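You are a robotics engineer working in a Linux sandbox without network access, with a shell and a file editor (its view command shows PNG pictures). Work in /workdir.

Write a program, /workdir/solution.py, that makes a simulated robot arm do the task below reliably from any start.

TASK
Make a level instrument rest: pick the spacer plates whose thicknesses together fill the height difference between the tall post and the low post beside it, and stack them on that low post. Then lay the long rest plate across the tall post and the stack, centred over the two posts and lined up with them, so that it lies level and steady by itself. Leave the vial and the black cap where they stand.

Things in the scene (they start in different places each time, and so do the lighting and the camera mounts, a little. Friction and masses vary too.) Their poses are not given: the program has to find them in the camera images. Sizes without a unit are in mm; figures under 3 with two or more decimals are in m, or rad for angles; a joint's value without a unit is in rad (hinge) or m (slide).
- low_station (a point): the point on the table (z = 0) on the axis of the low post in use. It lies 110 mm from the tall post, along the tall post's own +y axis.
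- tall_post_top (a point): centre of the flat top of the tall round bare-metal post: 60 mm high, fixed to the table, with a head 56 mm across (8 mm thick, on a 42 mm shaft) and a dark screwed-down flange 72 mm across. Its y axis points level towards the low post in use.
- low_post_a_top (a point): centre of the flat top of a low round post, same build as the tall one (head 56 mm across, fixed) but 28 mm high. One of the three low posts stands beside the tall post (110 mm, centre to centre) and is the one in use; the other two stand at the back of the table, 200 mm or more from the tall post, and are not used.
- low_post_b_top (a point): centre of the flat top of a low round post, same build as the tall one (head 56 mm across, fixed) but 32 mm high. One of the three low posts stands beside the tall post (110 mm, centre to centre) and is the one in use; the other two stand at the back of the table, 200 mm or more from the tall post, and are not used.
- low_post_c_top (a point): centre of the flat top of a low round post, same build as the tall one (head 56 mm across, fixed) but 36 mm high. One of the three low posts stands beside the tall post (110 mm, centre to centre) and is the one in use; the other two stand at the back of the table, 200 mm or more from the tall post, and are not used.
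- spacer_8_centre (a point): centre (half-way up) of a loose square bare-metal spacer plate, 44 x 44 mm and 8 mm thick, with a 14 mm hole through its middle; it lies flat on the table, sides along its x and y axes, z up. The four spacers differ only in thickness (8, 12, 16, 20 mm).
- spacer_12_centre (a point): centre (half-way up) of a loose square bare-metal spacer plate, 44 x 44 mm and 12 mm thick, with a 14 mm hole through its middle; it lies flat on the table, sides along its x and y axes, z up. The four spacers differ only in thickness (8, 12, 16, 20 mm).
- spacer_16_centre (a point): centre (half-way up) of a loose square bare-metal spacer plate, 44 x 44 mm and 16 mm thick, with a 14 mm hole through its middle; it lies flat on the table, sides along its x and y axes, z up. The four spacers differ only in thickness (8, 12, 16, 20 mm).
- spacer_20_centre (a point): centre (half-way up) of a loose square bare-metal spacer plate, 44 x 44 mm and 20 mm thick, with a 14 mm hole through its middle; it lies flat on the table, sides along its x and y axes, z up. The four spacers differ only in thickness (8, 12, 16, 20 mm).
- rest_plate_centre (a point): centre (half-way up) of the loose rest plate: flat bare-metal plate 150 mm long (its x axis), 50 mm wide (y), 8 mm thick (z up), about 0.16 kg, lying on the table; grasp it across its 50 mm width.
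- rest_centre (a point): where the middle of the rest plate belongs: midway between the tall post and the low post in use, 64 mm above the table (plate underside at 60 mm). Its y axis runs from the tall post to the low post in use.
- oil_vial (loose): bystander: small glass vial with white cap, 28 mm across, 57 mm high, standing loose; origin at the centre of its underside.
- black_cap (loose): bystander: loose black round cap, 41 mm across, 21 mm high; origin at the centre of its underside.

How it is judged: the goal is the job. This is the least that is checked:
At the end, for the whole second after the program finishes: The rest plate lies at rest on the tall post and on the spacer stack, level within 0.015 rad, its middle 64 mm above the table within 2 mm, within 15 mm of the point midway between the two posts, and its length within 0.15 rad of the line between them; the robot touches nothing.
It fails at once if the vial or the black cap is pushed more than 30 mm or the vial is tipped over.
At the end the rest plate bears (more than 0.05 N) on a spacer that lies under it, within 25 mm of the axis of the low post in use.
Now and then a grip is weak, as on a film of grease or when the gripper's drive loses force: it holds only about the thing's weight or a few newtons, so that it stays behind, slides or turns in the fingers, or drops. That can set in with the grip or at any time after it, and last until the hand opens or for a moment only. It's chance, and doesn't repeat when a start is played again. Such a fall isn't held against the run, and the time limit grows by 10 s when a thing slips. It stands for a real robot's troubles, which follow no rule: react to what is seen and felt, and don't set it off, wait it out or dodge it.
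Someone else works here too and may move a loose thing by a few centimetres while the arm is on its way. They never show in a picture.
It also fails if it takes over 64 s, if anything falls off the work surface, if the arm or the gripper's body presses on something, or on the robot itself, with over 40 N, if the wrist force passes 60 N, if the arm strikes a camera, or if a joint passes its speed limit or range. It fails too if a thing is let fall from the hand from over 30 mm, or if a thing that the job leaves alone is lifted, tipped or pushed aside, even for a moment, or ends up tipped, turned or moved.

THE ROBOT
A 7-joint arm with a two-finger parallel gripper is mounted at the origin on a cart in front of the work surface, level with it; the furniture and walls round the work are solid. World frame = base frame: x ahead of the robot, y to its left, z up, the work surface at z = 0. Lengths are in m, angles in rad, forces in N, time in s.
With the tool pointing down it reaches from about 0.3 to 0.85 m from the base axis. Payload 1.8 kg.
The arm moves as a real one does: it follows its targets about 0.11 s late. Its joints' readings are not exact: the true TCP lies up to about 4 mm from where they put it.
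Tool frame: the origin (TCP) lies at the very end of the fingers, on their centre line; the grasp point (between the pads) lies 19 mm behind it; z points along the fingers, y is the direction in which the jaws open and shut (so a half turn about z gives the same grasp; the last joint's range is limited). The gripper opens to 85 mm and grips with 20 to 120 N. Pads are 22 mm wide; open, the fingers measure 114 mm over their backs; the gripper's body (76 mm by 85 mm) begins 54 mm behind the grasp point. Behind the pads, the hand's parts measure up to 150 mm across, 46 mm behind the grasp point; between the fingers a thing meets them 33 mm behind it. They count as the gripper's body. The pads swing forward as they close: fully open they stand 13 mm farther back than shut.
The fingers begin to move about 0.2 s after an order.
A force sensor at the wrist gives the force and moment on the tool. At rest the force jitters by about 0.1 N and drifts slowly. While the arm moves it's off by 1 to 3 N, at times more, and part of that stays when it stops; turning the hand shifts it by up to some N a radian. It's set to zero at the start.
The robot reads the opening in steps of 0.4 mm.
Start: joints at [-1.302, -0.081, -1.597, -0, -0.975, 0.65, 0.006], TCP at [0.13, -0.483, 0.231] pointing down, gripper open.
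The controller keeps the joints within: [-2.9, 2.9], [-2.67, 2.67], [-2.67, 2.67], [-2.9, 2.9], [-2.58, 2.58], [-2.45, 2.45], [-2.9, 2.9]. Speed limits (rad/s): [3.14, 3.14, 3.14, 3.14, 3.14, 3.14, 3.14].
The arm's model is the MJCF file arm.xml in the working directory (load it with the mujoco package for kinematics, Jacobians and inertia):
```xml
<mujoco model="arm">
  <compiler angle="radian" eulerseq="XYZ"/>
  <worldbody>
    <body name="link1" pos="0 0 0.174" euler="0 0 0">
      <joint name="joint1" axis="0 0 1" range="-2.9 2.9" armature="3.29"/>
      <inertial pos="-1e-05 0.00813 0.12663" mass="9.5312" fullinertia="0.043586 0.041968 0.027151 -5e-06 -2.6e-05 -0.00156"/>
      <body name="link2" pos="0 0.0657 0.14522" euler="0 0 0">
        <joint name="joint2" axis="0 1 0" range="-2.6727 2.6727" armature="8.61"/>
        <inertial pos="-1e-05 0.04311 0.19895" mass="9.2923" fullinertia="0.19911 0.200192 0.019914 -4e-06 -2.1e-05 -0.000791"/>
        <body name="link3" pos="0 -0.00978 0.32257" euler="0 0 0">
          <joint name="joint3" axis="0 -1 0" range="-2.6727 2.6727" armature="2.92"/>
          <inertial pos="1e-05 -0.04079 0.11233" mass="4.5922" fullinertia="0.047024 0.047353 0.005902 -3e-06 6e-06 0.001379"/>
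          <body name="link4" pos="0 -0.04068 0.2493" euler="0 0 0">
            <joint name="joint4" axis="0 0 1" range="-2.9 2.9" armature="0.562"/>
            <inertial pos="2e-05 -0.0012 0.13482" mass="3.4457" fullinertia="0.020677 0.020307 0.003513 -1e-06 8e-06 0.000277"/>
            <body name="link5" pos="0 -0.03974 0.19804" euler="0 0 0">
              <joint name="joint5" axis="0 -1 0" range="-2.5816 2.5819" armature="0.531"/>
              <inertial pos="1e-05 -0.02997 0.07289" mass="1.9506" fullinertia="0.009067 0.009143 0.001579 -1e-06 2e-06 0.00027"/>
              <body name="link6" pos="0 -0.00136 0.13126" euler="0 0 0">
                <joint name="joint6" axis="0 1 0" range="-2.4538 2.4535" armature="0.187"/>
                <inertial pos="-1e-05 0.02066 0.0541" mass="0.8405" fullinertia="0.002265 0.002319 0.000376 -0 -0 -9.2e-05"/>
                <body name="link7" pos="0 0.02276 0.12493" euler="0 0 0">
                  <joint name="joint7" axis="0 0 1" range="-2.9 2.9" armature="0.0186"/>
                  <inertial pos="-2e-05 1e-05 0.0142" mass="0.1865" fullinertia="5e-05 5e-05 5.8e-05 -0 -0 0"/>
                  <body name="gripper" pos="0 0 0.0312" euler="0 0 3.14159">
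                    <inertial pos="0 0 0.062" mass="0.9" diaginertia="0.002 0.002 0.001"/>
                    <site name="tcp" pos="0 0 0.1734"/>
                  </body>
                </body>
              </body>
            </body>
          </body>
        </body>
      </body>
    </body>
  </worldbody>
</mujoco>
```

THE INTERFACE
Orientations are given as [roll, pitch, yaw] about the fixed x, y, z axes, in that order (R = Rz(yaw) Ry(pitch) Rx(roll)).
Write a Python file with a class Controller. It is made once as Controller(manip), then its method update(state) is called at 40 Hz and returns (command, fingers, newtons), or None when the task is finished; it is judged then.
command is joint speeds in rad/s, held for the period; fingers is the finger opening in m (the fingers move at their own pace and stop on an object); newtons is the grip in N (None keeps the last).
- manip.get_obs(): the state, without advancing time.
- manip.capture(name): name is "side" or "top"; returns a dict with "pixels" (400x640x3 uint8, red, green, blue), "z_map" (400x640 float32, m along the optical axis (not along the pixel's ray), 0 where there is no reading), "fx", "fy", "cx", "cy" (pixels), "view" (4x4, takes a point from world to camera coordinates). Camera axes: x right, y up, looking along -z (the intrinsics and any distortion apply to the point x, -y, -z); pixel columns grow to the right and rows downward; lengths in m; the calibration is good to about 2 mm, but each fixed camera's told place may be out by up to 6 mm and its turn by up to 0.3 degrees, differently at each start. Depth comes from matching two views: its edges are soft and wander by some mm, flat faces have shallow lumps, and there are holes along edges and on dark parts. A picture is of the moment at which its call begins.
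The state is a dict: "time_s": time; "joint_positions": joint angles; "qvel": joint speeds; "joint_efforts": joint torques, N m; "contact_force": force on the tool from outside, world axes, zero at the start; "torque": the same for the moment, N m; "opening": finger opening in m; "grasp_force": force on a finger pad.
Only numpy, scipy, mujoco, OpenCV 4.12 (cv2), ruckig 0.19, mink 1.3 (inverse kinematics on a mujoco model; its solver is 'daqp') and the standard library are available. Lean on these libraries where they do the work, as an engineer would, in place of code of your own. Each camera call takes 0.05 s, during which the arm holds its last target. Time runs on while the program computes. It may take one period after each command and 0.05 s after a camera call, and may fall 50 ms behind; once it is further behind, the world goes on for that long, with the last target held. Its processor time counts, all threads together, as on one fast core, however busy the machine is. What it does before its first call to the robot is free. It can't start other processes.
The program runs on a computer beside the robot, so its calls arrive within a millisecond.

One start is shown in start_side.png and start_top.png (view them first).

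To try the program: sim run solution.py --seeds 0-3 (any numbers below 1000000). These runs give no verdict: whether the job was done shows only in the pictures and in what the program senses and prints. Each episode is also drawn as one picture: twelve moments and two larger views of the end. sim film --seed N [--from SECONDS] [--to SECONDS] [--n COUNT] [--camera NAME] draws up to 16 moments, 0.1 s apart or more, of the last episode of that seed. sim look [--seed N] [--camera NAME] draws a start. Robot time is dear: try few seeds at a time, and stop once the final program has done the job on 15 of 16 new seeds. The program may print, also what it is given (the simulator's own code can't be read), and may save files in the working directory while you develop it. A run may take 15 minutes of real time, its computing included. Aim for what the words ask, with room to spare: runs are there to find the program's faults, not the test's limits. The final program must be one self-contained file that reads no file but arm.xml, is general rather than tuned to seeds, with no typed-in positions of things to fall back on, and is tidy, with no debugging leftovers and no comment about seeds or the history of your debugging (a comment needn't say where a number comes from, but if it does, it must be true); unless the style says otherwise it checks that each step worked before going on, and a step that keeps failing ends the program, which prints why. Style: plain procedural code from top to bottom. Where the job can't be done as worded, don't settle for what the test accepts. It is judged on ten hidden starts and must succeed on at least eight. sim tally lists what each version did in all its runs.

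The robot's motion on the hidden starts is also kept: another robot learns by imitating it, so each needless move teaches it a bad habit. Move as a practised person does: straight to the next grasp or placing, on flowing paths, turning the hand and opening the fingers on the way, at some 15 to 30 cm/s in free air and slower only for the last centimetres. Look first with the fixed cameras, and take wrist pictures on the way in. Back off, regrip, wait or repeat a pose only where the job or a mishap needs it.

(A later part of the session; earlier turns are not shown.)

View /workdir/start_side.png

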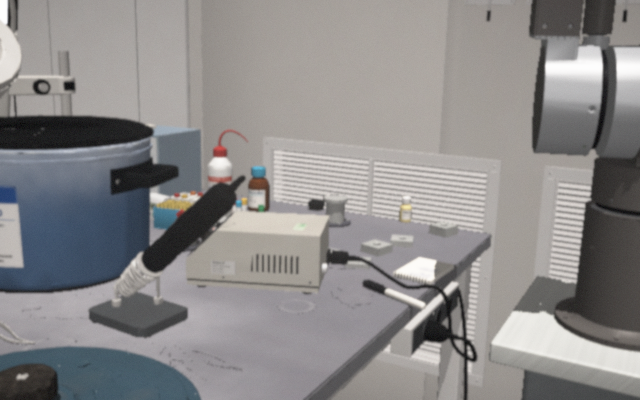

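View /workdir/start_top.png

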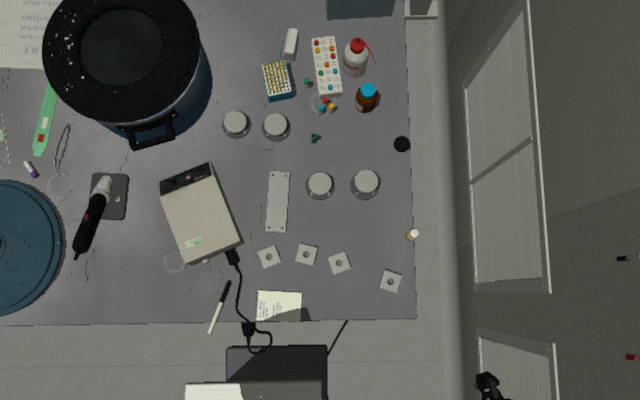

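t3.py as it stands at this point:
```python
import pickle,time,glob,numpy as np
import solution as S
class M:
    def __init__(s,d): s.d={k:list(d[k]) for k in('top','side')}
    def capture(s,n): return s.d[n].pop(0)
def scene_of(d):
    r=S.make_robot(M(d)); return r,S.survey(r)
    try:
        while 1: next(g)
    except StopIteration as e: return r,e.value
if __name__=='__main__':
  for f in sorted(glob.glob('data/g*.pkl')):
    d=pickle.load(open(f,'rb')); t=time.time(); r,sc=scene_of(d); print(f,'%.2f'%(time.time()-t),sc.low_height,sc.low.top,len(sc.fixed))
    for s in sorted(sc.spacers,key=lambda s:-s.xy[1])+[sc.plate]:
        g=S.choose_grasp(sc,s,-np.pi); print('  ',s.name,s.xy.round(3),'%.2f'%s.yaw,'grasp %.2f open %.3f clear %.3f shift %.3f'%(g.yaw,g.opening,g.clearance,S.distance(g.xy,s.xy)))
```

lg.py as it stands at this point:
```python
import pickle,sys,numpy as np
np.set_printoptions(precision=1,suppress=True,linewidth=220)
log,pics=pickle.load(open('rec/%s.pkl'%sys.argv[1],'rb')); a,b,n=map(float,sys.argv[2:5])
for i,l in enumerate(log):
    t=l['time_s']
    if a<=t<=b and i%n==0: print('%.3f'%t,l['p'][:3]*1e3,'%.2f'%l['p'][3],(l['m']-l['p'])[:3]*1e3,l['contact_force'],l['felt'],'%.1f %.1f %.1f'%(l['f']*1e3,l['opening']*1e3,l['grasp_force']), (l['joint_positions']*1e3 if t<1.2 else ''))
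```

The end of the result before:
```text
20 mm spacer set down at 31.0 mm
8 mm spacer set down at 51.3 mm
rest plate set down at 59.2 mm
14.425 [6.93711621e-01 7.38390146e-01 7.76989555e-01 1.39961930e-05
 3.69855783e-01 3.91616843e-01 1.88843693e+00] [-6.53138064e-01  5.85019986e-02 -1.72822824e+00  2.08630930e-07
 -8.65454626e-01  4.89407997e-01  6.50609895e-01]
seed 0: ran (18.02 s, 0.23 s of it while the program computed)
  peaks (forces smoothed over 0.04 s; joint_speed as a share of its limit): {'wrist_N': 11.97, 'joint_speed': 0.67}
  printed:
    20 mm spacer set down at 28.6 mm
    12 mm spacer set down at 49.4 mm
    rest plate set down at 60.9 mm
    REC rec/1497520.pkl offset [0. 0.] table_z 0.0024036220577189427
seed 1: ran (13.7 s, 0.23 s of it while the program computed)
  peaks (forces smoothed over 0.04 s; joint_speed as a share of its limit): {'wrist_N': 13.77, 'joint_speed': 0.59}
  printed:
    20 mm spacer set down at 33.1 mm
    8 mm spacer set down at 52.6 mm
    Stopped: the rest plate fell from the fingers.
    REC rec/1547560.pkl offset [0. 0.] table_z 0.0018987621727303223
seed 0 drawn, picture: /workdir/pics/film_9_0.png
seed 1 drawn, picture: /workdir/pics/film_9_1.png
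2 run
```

```bash
cd /workdir; cat > pv.py <<'E'
import pickle,sys,numpy as np,cv2,mock
rows=[]
for n in sys.argv[1:]:
    log,pics=pickle.load(open('rec/%s.pkl'%n,'rb')); mock.plot(log,'v1.png') if n==sys.argv[1] else 0
    ims=[]; last=(None,-9)
    for nm,o,f in pics[8:]:
        if nm==last[0] and o['time_s']-last[1]<.11: last=(nm,o['time_s']); continue
        last=(nm,o['time_s'])
        im=f['pixels'][110:290,220:400] if nm=='top' else f['pixels'][140:300,320:480]
        im=cv2.resize(im[...,::-1],(460,460),interpolation=cv2.INTER_CUBIC); cv2.putText(im,'%s %.2f'%(n,o['time_s']),(5,20),0,.7,(0,255,255),2); ims.append(im)
    while len(ims)%4: ims.append(ims[0]*0)
    rows+=[np.hstack(ims[i:i+4]) for i in range(0,len(ims),4)]
cv2.imwrite('v.png',np.vstack(rows))
E
python pv.py 1497520 1547560; python lg.py 1547560 11.3 13 1
```

View /workdir/v.png

View /workdir/v1.png

View /workdir/pics/film_9_0.png

```text
11.300 [597.4 -40.3  22.3] -1.36 [ 6.5 -2.2 37.2] [1.3 2.7 1.6] [0.8 0.8 0.8] 80.0 80.1 0.0 
11.325 [597.4 -40.3  17.6] -1.36 [ 6.4 -2.2 35.6] [1.1 2.7 1.2] [0.5 0.7 0.3] 80.0 80.1 0.0 
11.350 [597.4 -40.3  13.4] -1.36 [ 5.4 -2.1 32.8] [1.6 2.5 0.6] [ 0.9  0.4 -0.2] 80.0 80.1 0.0 
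11.375 [597.4 -40.3  10. ] -1.36 [ 3.8 -2.  28.9] [1.1 1.8 0.4] [ 0.4 -0.2 -0.4] 80.0 80.1 0.0 
11.400 [597.4 -40.3   7.2] -1.36 [ 1.9 -1.7 24.4] [ 0.9  1.3 -1.8] [ 0.1 -0.6 -2.3] 80.0 80.1 0.0 
11.425 [597.4 -40.3   5.1] -1.36 [ 0.  -1.4 19.6] [ 0.1  1.7 -2.2] [-0.6 -0.3 -2.4] 80.0 80.1 0.0 
11.450 [597.4 -40.3   3.4] -1.36 [-1.6 -1.1 15.1] [ 0.   1.3 -2. ] [-0.6 -0.5 -2. ] 80.0 80.1 0.0 
11.475 [597.4 -40.3   2. ] -1.36 [-2.8 -0.9 11.2] [ 0.2  1.5 -2.5] [-0.4 -0.3 -2.3] 80.0 80.1 0.0 
11.500 [597.4 -40.3   1.1] -1.36 [-3.5 -0.8  7.9] [-0.3  1.5 -2.1] [-0.8 -0.3 -1.7] 80.0 80.1 0.0 
11.525 [597.4 -40.3   0.5] -1.36 [-3.7 -0.7  5.1] [-0.1  1.1 -2. ] [-0.5 -0.6 -1.5] 80.0 80.1 0.0 
11.550 [597.4 -40.3   0.3] -1.36 [-3.5 -0.6  3. ] [-0.2  1.5 -1.1] [-0.5 -0.2 -0.5] 38.0 80.1 0.0 
11.575 [597.4 -40.3   0.3] -1.36 [-3.  -0.6  1.5] [-0.   1.7 -1.3] [-0.4 -0.  -0.6] 38.0 80.1 0.0 
11.800 [597.4 -40.3   0.3] -1.36 [0.4 0.  0.6] [ 0.3  1.7 -0.4] [0.  0.  0.3] 38.0 74.3 0.0 
11.825 [597.4 -40.3   0.3] -1.36 [0.2 0.  0.4] [-0.   1.7 -0.5] [-0.3 -0.   0.2] 38.0 70.8 0.0 
11.850 [597.4 -40.3   0.3] -1.36 [0.1 0.1 0.4] [-0.1  1.5 -0.4] [-0.3 -0.2  0.2] 38.0 67.4 0.0 
11.875 [597.4 -40.3   0.3] -1.36 [0.3 0.1 0.4] [ 0.1  1.5 -0.3] [-0.2 -0.1  0.3] 38.0 63.9 0.0 
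11.900 [597.4 -40.3   0.3] -1.36 [0.5 0.1 0.6] [ 0.3  1.7 -0. ] [0.  0.  0.5] 38.0 60.4 0.0 
11.925 [597.4 -40.3   0.3] -1.36 [0.7 0.  0.8] [0.5 1.6 0.4] [ 0.2 -0.1  0.8] 38.0 56.6 0.3 
11.950 [597.4 -40.3   0.3] -1.36 [ 1.  -0.3  0.9] [ 0.9 -0.9  0.4] [ 0.6 -2.3  0.8] 38.0 52.7 0.5 
11.975 [597.4 -40.3   0.3] -1.36 [ 1.2 -0.2  1. ] [-0.3  0.9 25.2] [-0.5 -0.4 23. ] 38.0 49.3 21.6 
12.000 [597.4 -40.3   0.3] -1.36 [ 1.3 -0.4  1.4] [-0.   0.5 -0.6] [-0.3 -0.8 -2.5] 38.0 48.9 31.5 
12.075 [597.4 -40.3   0.5] -1.36 [ 1.6 -0.1  1.1] [0.8 0.6 4.7] [ 0.5 -0.6  2.5] 38.0 48.9 32.0 
12.100 [597.4 -40.3   0.9] -1.36 [ 1.6 -0.2  0.6] [1.  1.6 3.4] [0.6 0.4 1.1] 38.0 48.9 31.9 
12.125 [597.4 -40.3   1.8] -1.36 [ 1.6 -0.2 -0.2] [0.8 1.1 4.4] [ 0.4 -0.1  1.8] 38.0 48.9 32.0 
12.150 [597.4 -40.3   3.2] -1.36 [ 1.6 -0.1 -1.7] [0.7 0.4 4. ] [ 0.3 -0.8  1.3] 38.0 48.9 32.0 
12.175 [597.4 -40.3   5.3] -1.36 [ 1.6 -0.1 -3.9] [0.9 0.4 3.3] [ 0.4 -0.7  0.5] 38.0 48.9 32.1 
12.200 [597.4 -40.3   8.1] -1.36 [ 1.5 -0.1 -6.7] [1.1 1.  3. ] [ 0.5 -0.   0.2] 38.0 48.9 32.4 
12.225 [597.4 -40.3  11.6] -1.36 [  1.5  -0.1 -10.2] [1.1 1.3 2.6] [ 0.5  0.2 -0.1] 38.0 48.9 32.4 
12.250 [597.4 -40.4  15.7] -1.36 [  1.3   0.  -14.5] [ 1.3  1.4 -1.4] [ 0.6  0.2 -3.7] 38.0 49.3 18.0 
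12.275 [597.2 -40.8  20.6] -1.37 [  1.1   0.5 -19.3] [ 2.   1.  -2.5] [ 1.2 -0.1 -4.4] 38.0 49.3 17.3 
12.300 [596.8 -41.6  25.9] -1.37 [  0.5   1.5 -24.2] [ 2.2  1.9 -2.7] [ 1.3  0.7 -4.1] 38.0 49.3 15.2 
12.325 [596.1 -42.8  31.6] -1.38 [ -0.8   2.8 -28.5] [ 1.2  1.1 -3.6] [ 0.3 -0.1 -4.5] 38.0 49.3 13.4 
12.350 [595.2 -44.8  37.5] -1.39 [ -2.    4.8 -32. ] [ 0.5  1.6 -3.2] [-0.4  0.3 -3.7] 38.0 49.3 8.4 
12.375 [594.4 -47.4  43.5] -1.41 [ -2.7   7.4 -34.6] [-0.4  1.1 -2.1] [-1.2 -0.1 -2.3] 38.0 47.4 0.0
```

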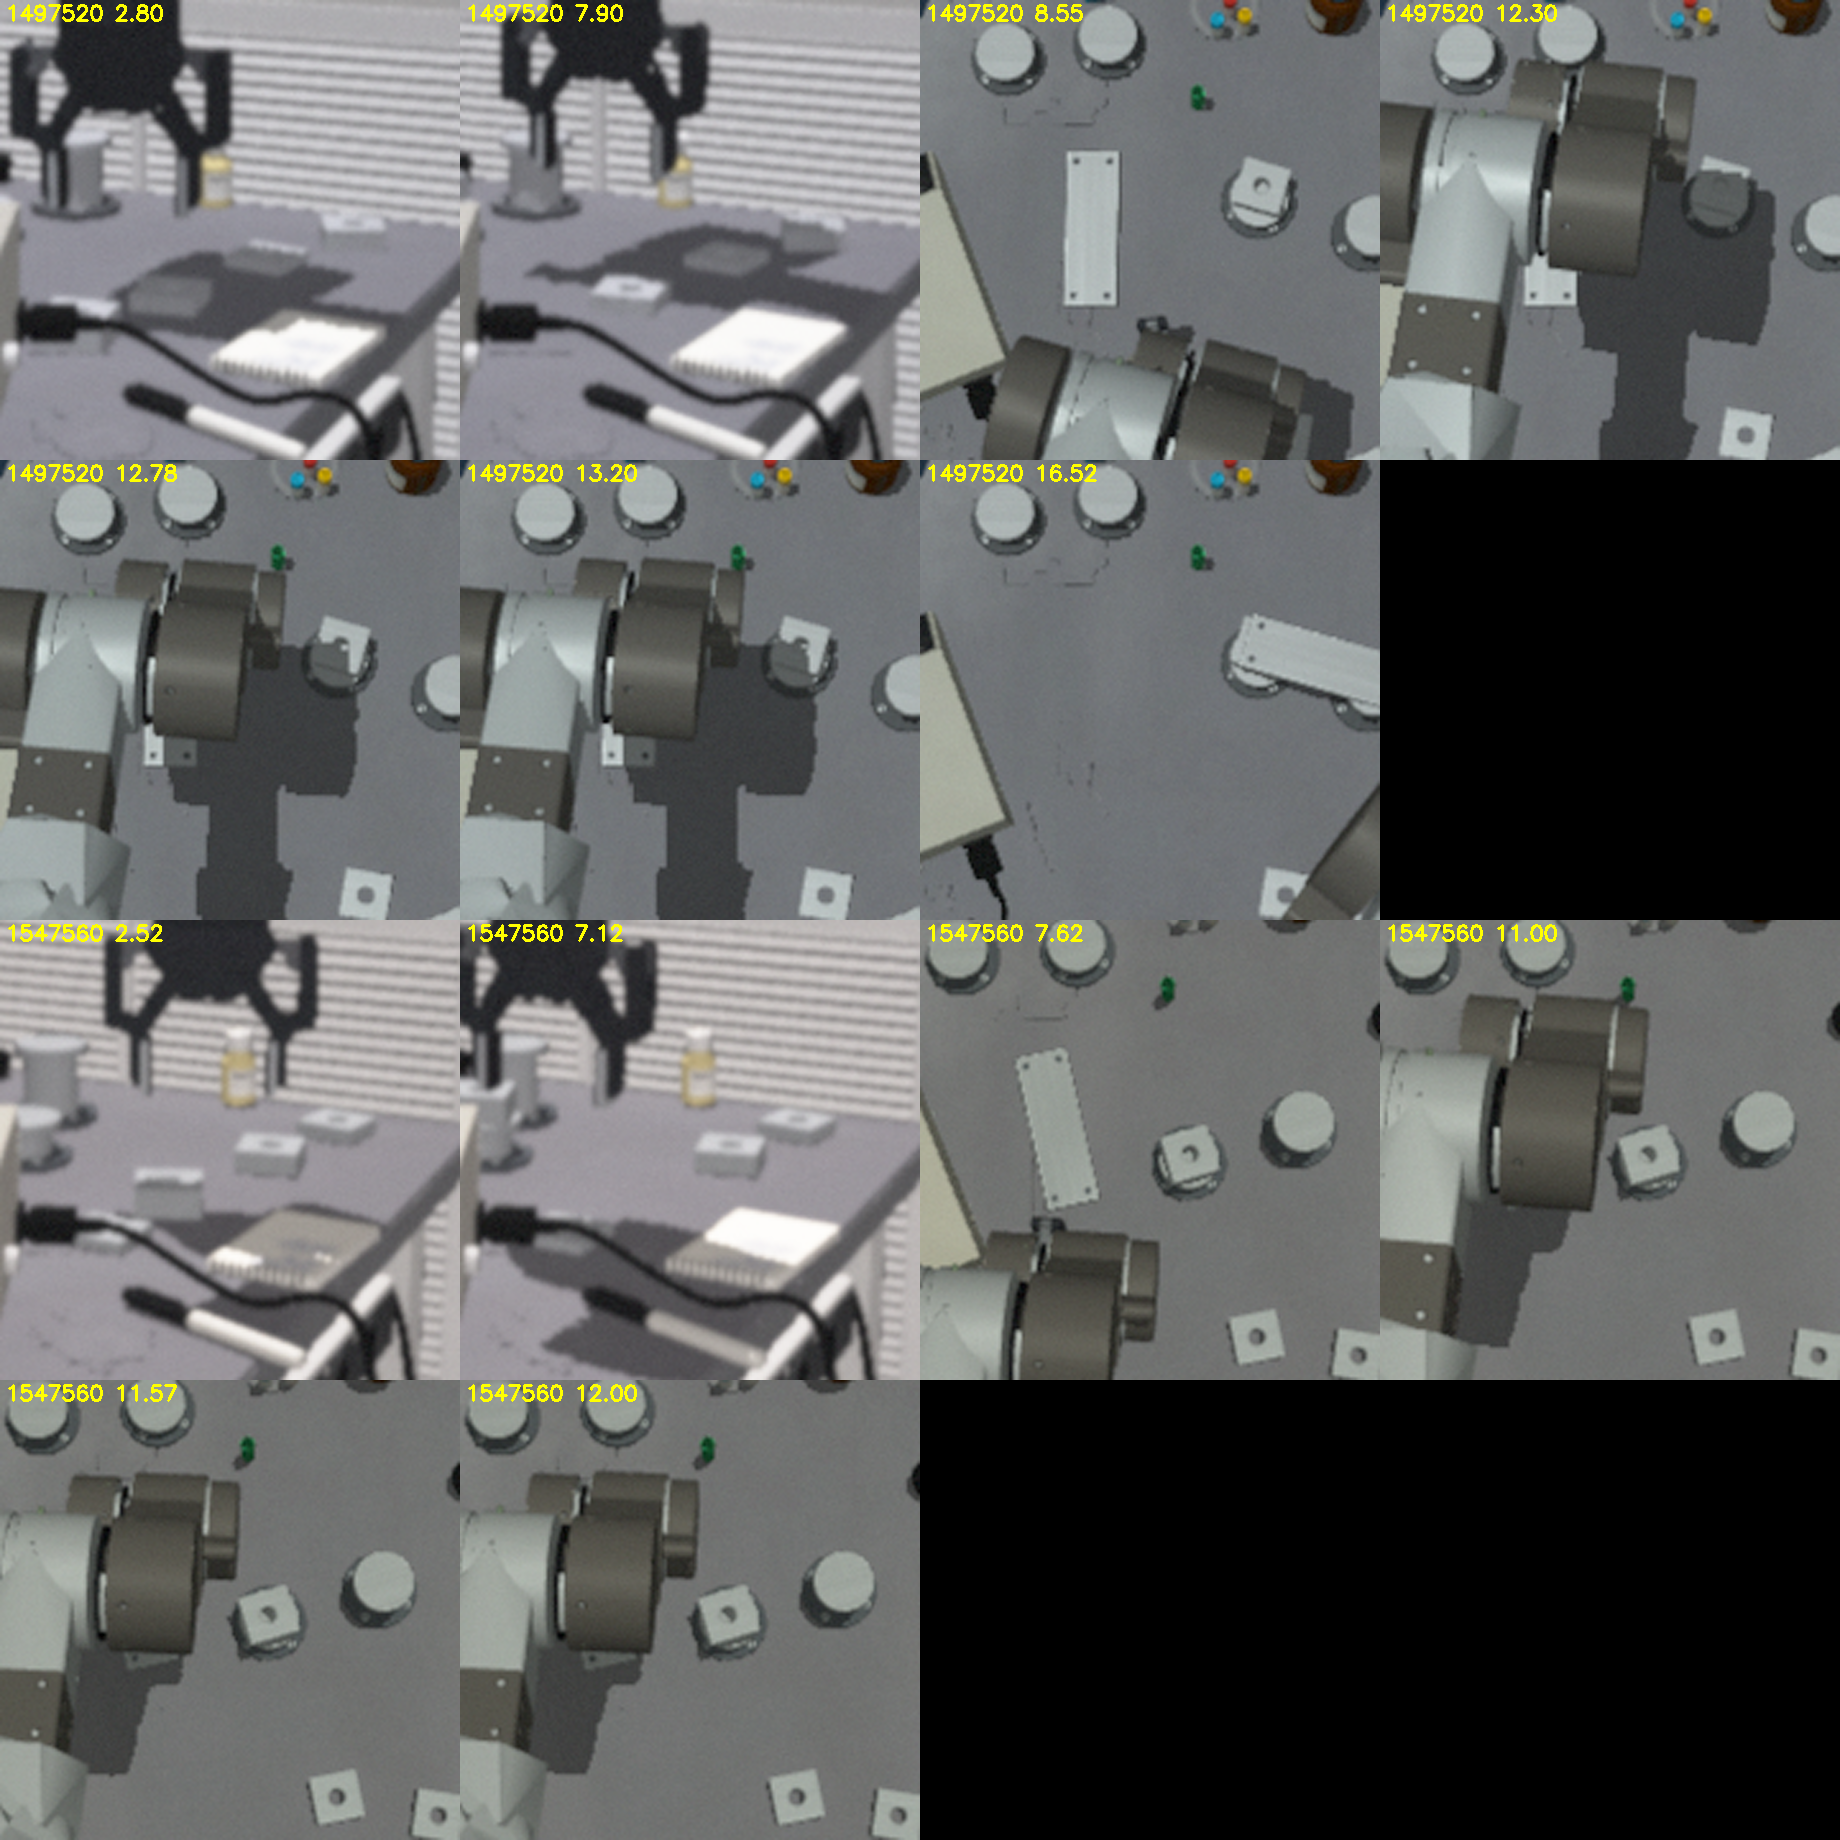

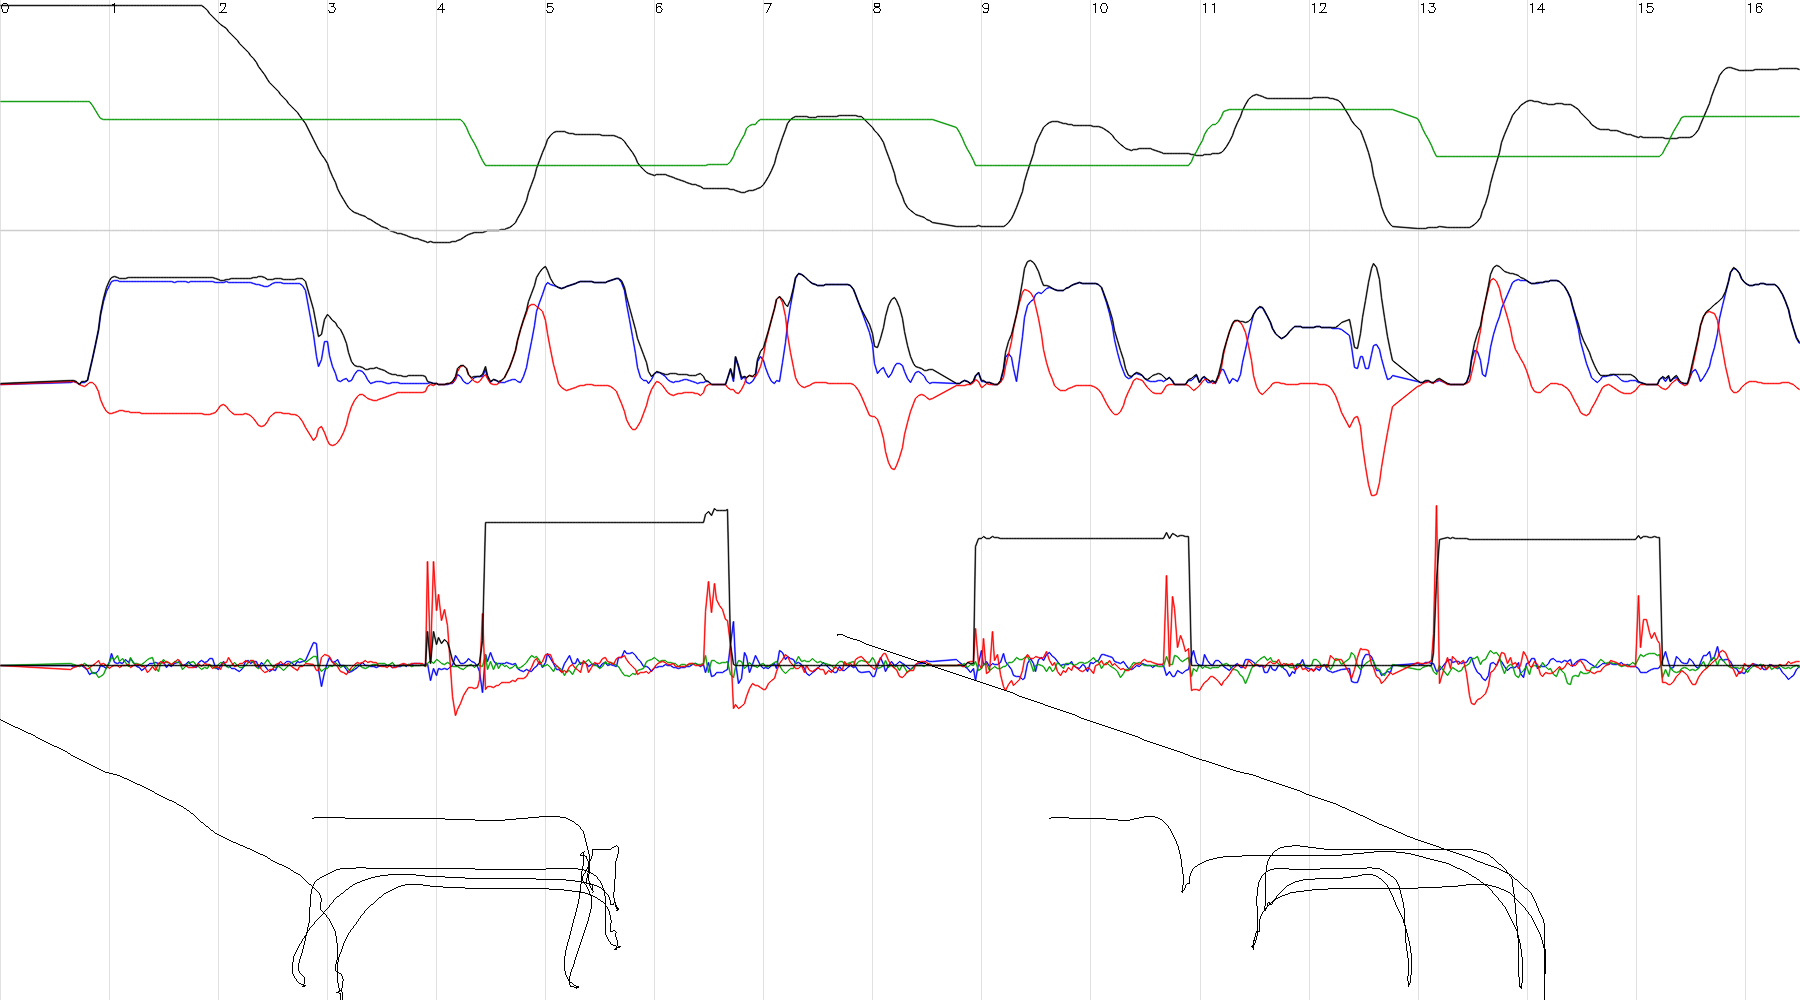

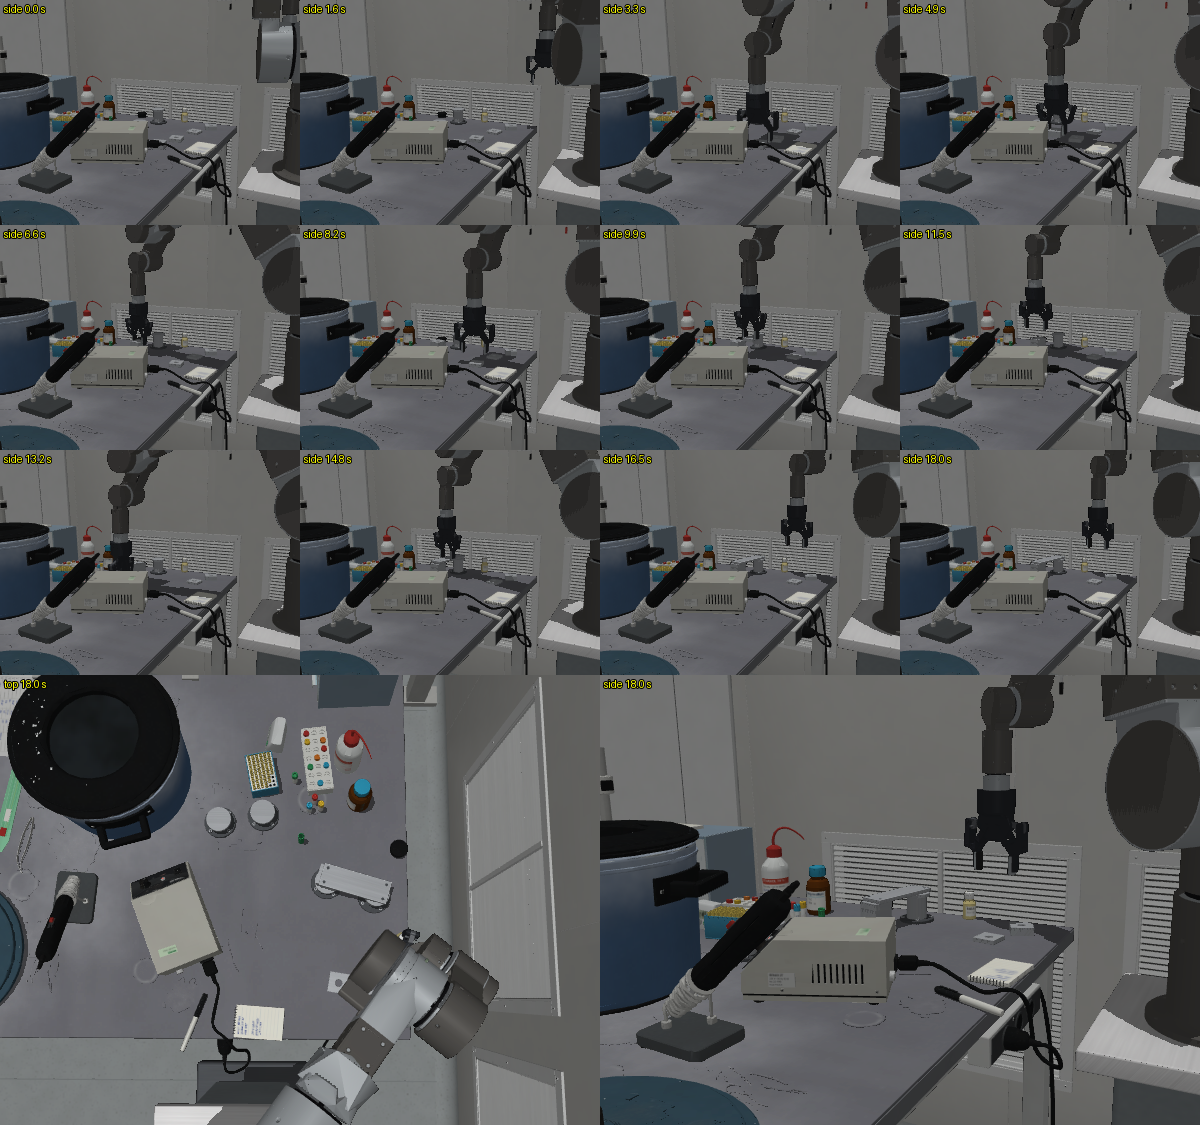

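```bash
cd /workdir; cat > t4.py <<'E'
import pickle,sys,glob,numpy as np,cv2,solution as S
from t3 import scene_of
def load(f):
    log,pics=pickle.load(open(f,'rb'))
    r,sc=scene_of({'top':[p[2] for p in pics[:6]],'side':[p[2] for p in pics[6:8]]}); return log,pics,r,sc
if __name__=='__main__':
  rows=[]
  for f in sorted(glob.glob('rec/*.pkl')):
    log,pics,r,sc=load(f)
    for nm,o,fr in pics[8:]:
        if nm!='side': continue
        p=S.make_picture(sc.side.camera,[fr]); e=S.side_edges(p); r.state=o; hand=S.measured_pose(r)
        s=min(sc.spacers,key=lambda s:S.distance(s.xy,hand))
        M=np.max([S.box_scores(e,p.camera,s.xy,s.yaw+a,0,s.thickness,(26,9)) for a in np.radians(np.arange(-40,50,10))],0)
        M0=S.box_scores(S.side_edges(sc.side),p.camera,s.xy,s.yaw,0,s.thickness,(26,9))
        c=M[16:21,50:55].max(); N=M.copy(); N[14:23,44:61]=0
        print(f,s.name,hand.round(3),s.xy.round(3),'init %.0f here %.0f elsewhere %.0f'%(M0[16:21,50:55].max(),c,N.max()))
        u,v=S.project(p.camera,[*s.xy,0]).astype(int); w=np.s_[v-30:v+20,u-45:u+45]
        cm=lambda x,lo,hi:cv2.resize(cv2.applyColorMap(np.clip((x-lo)/(hi-lo)*255,0,255).astype(np.uint8),cv2.COLORMAP_TURBO),(450,250),interpolation=cv2.INTER_NEAREST)
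        rows.append(np.hstack([cv2.resize(fr['pixels'][w][...,::-1],(450,250),interpolation=cv2.INTER_CUBIC),cm(sc.side.height[w]-np.median(sc.side.height[w]),-.01,.02),cm((p.height-sc.side.height)[w],-.01,.01),cm(M,0,80)]))
  cv2.imwrite('v.png',np.vstack(rows[:8]))
E
python t4.py
```

View /workdir/v.png

```text
rec/1497520.pkl 20 mm spacer [ 0.438 -0.055  0.071 -2.982] [ 0.463 -0.028] init 40 here 41 elsewhere 48
rec/1497520.pkl 12 mm spacer [ 0.46  -0.136  0.075 -3.089] [ 0.439 -0.119] init 62 here 67 elsewhere 49
rec/1547560.pkl 20 mm spacer [ 0.405 -0.124  0.069 -2.777] [ 0.426 -0.109] init 60 here 44 elsewhere 51
rec/1547560.pkl 8 mm spacer [ 0.462 -0.059  0.077  3.135] [ 0.439 -0.037] init 37 here 7 elsewhere 35
```

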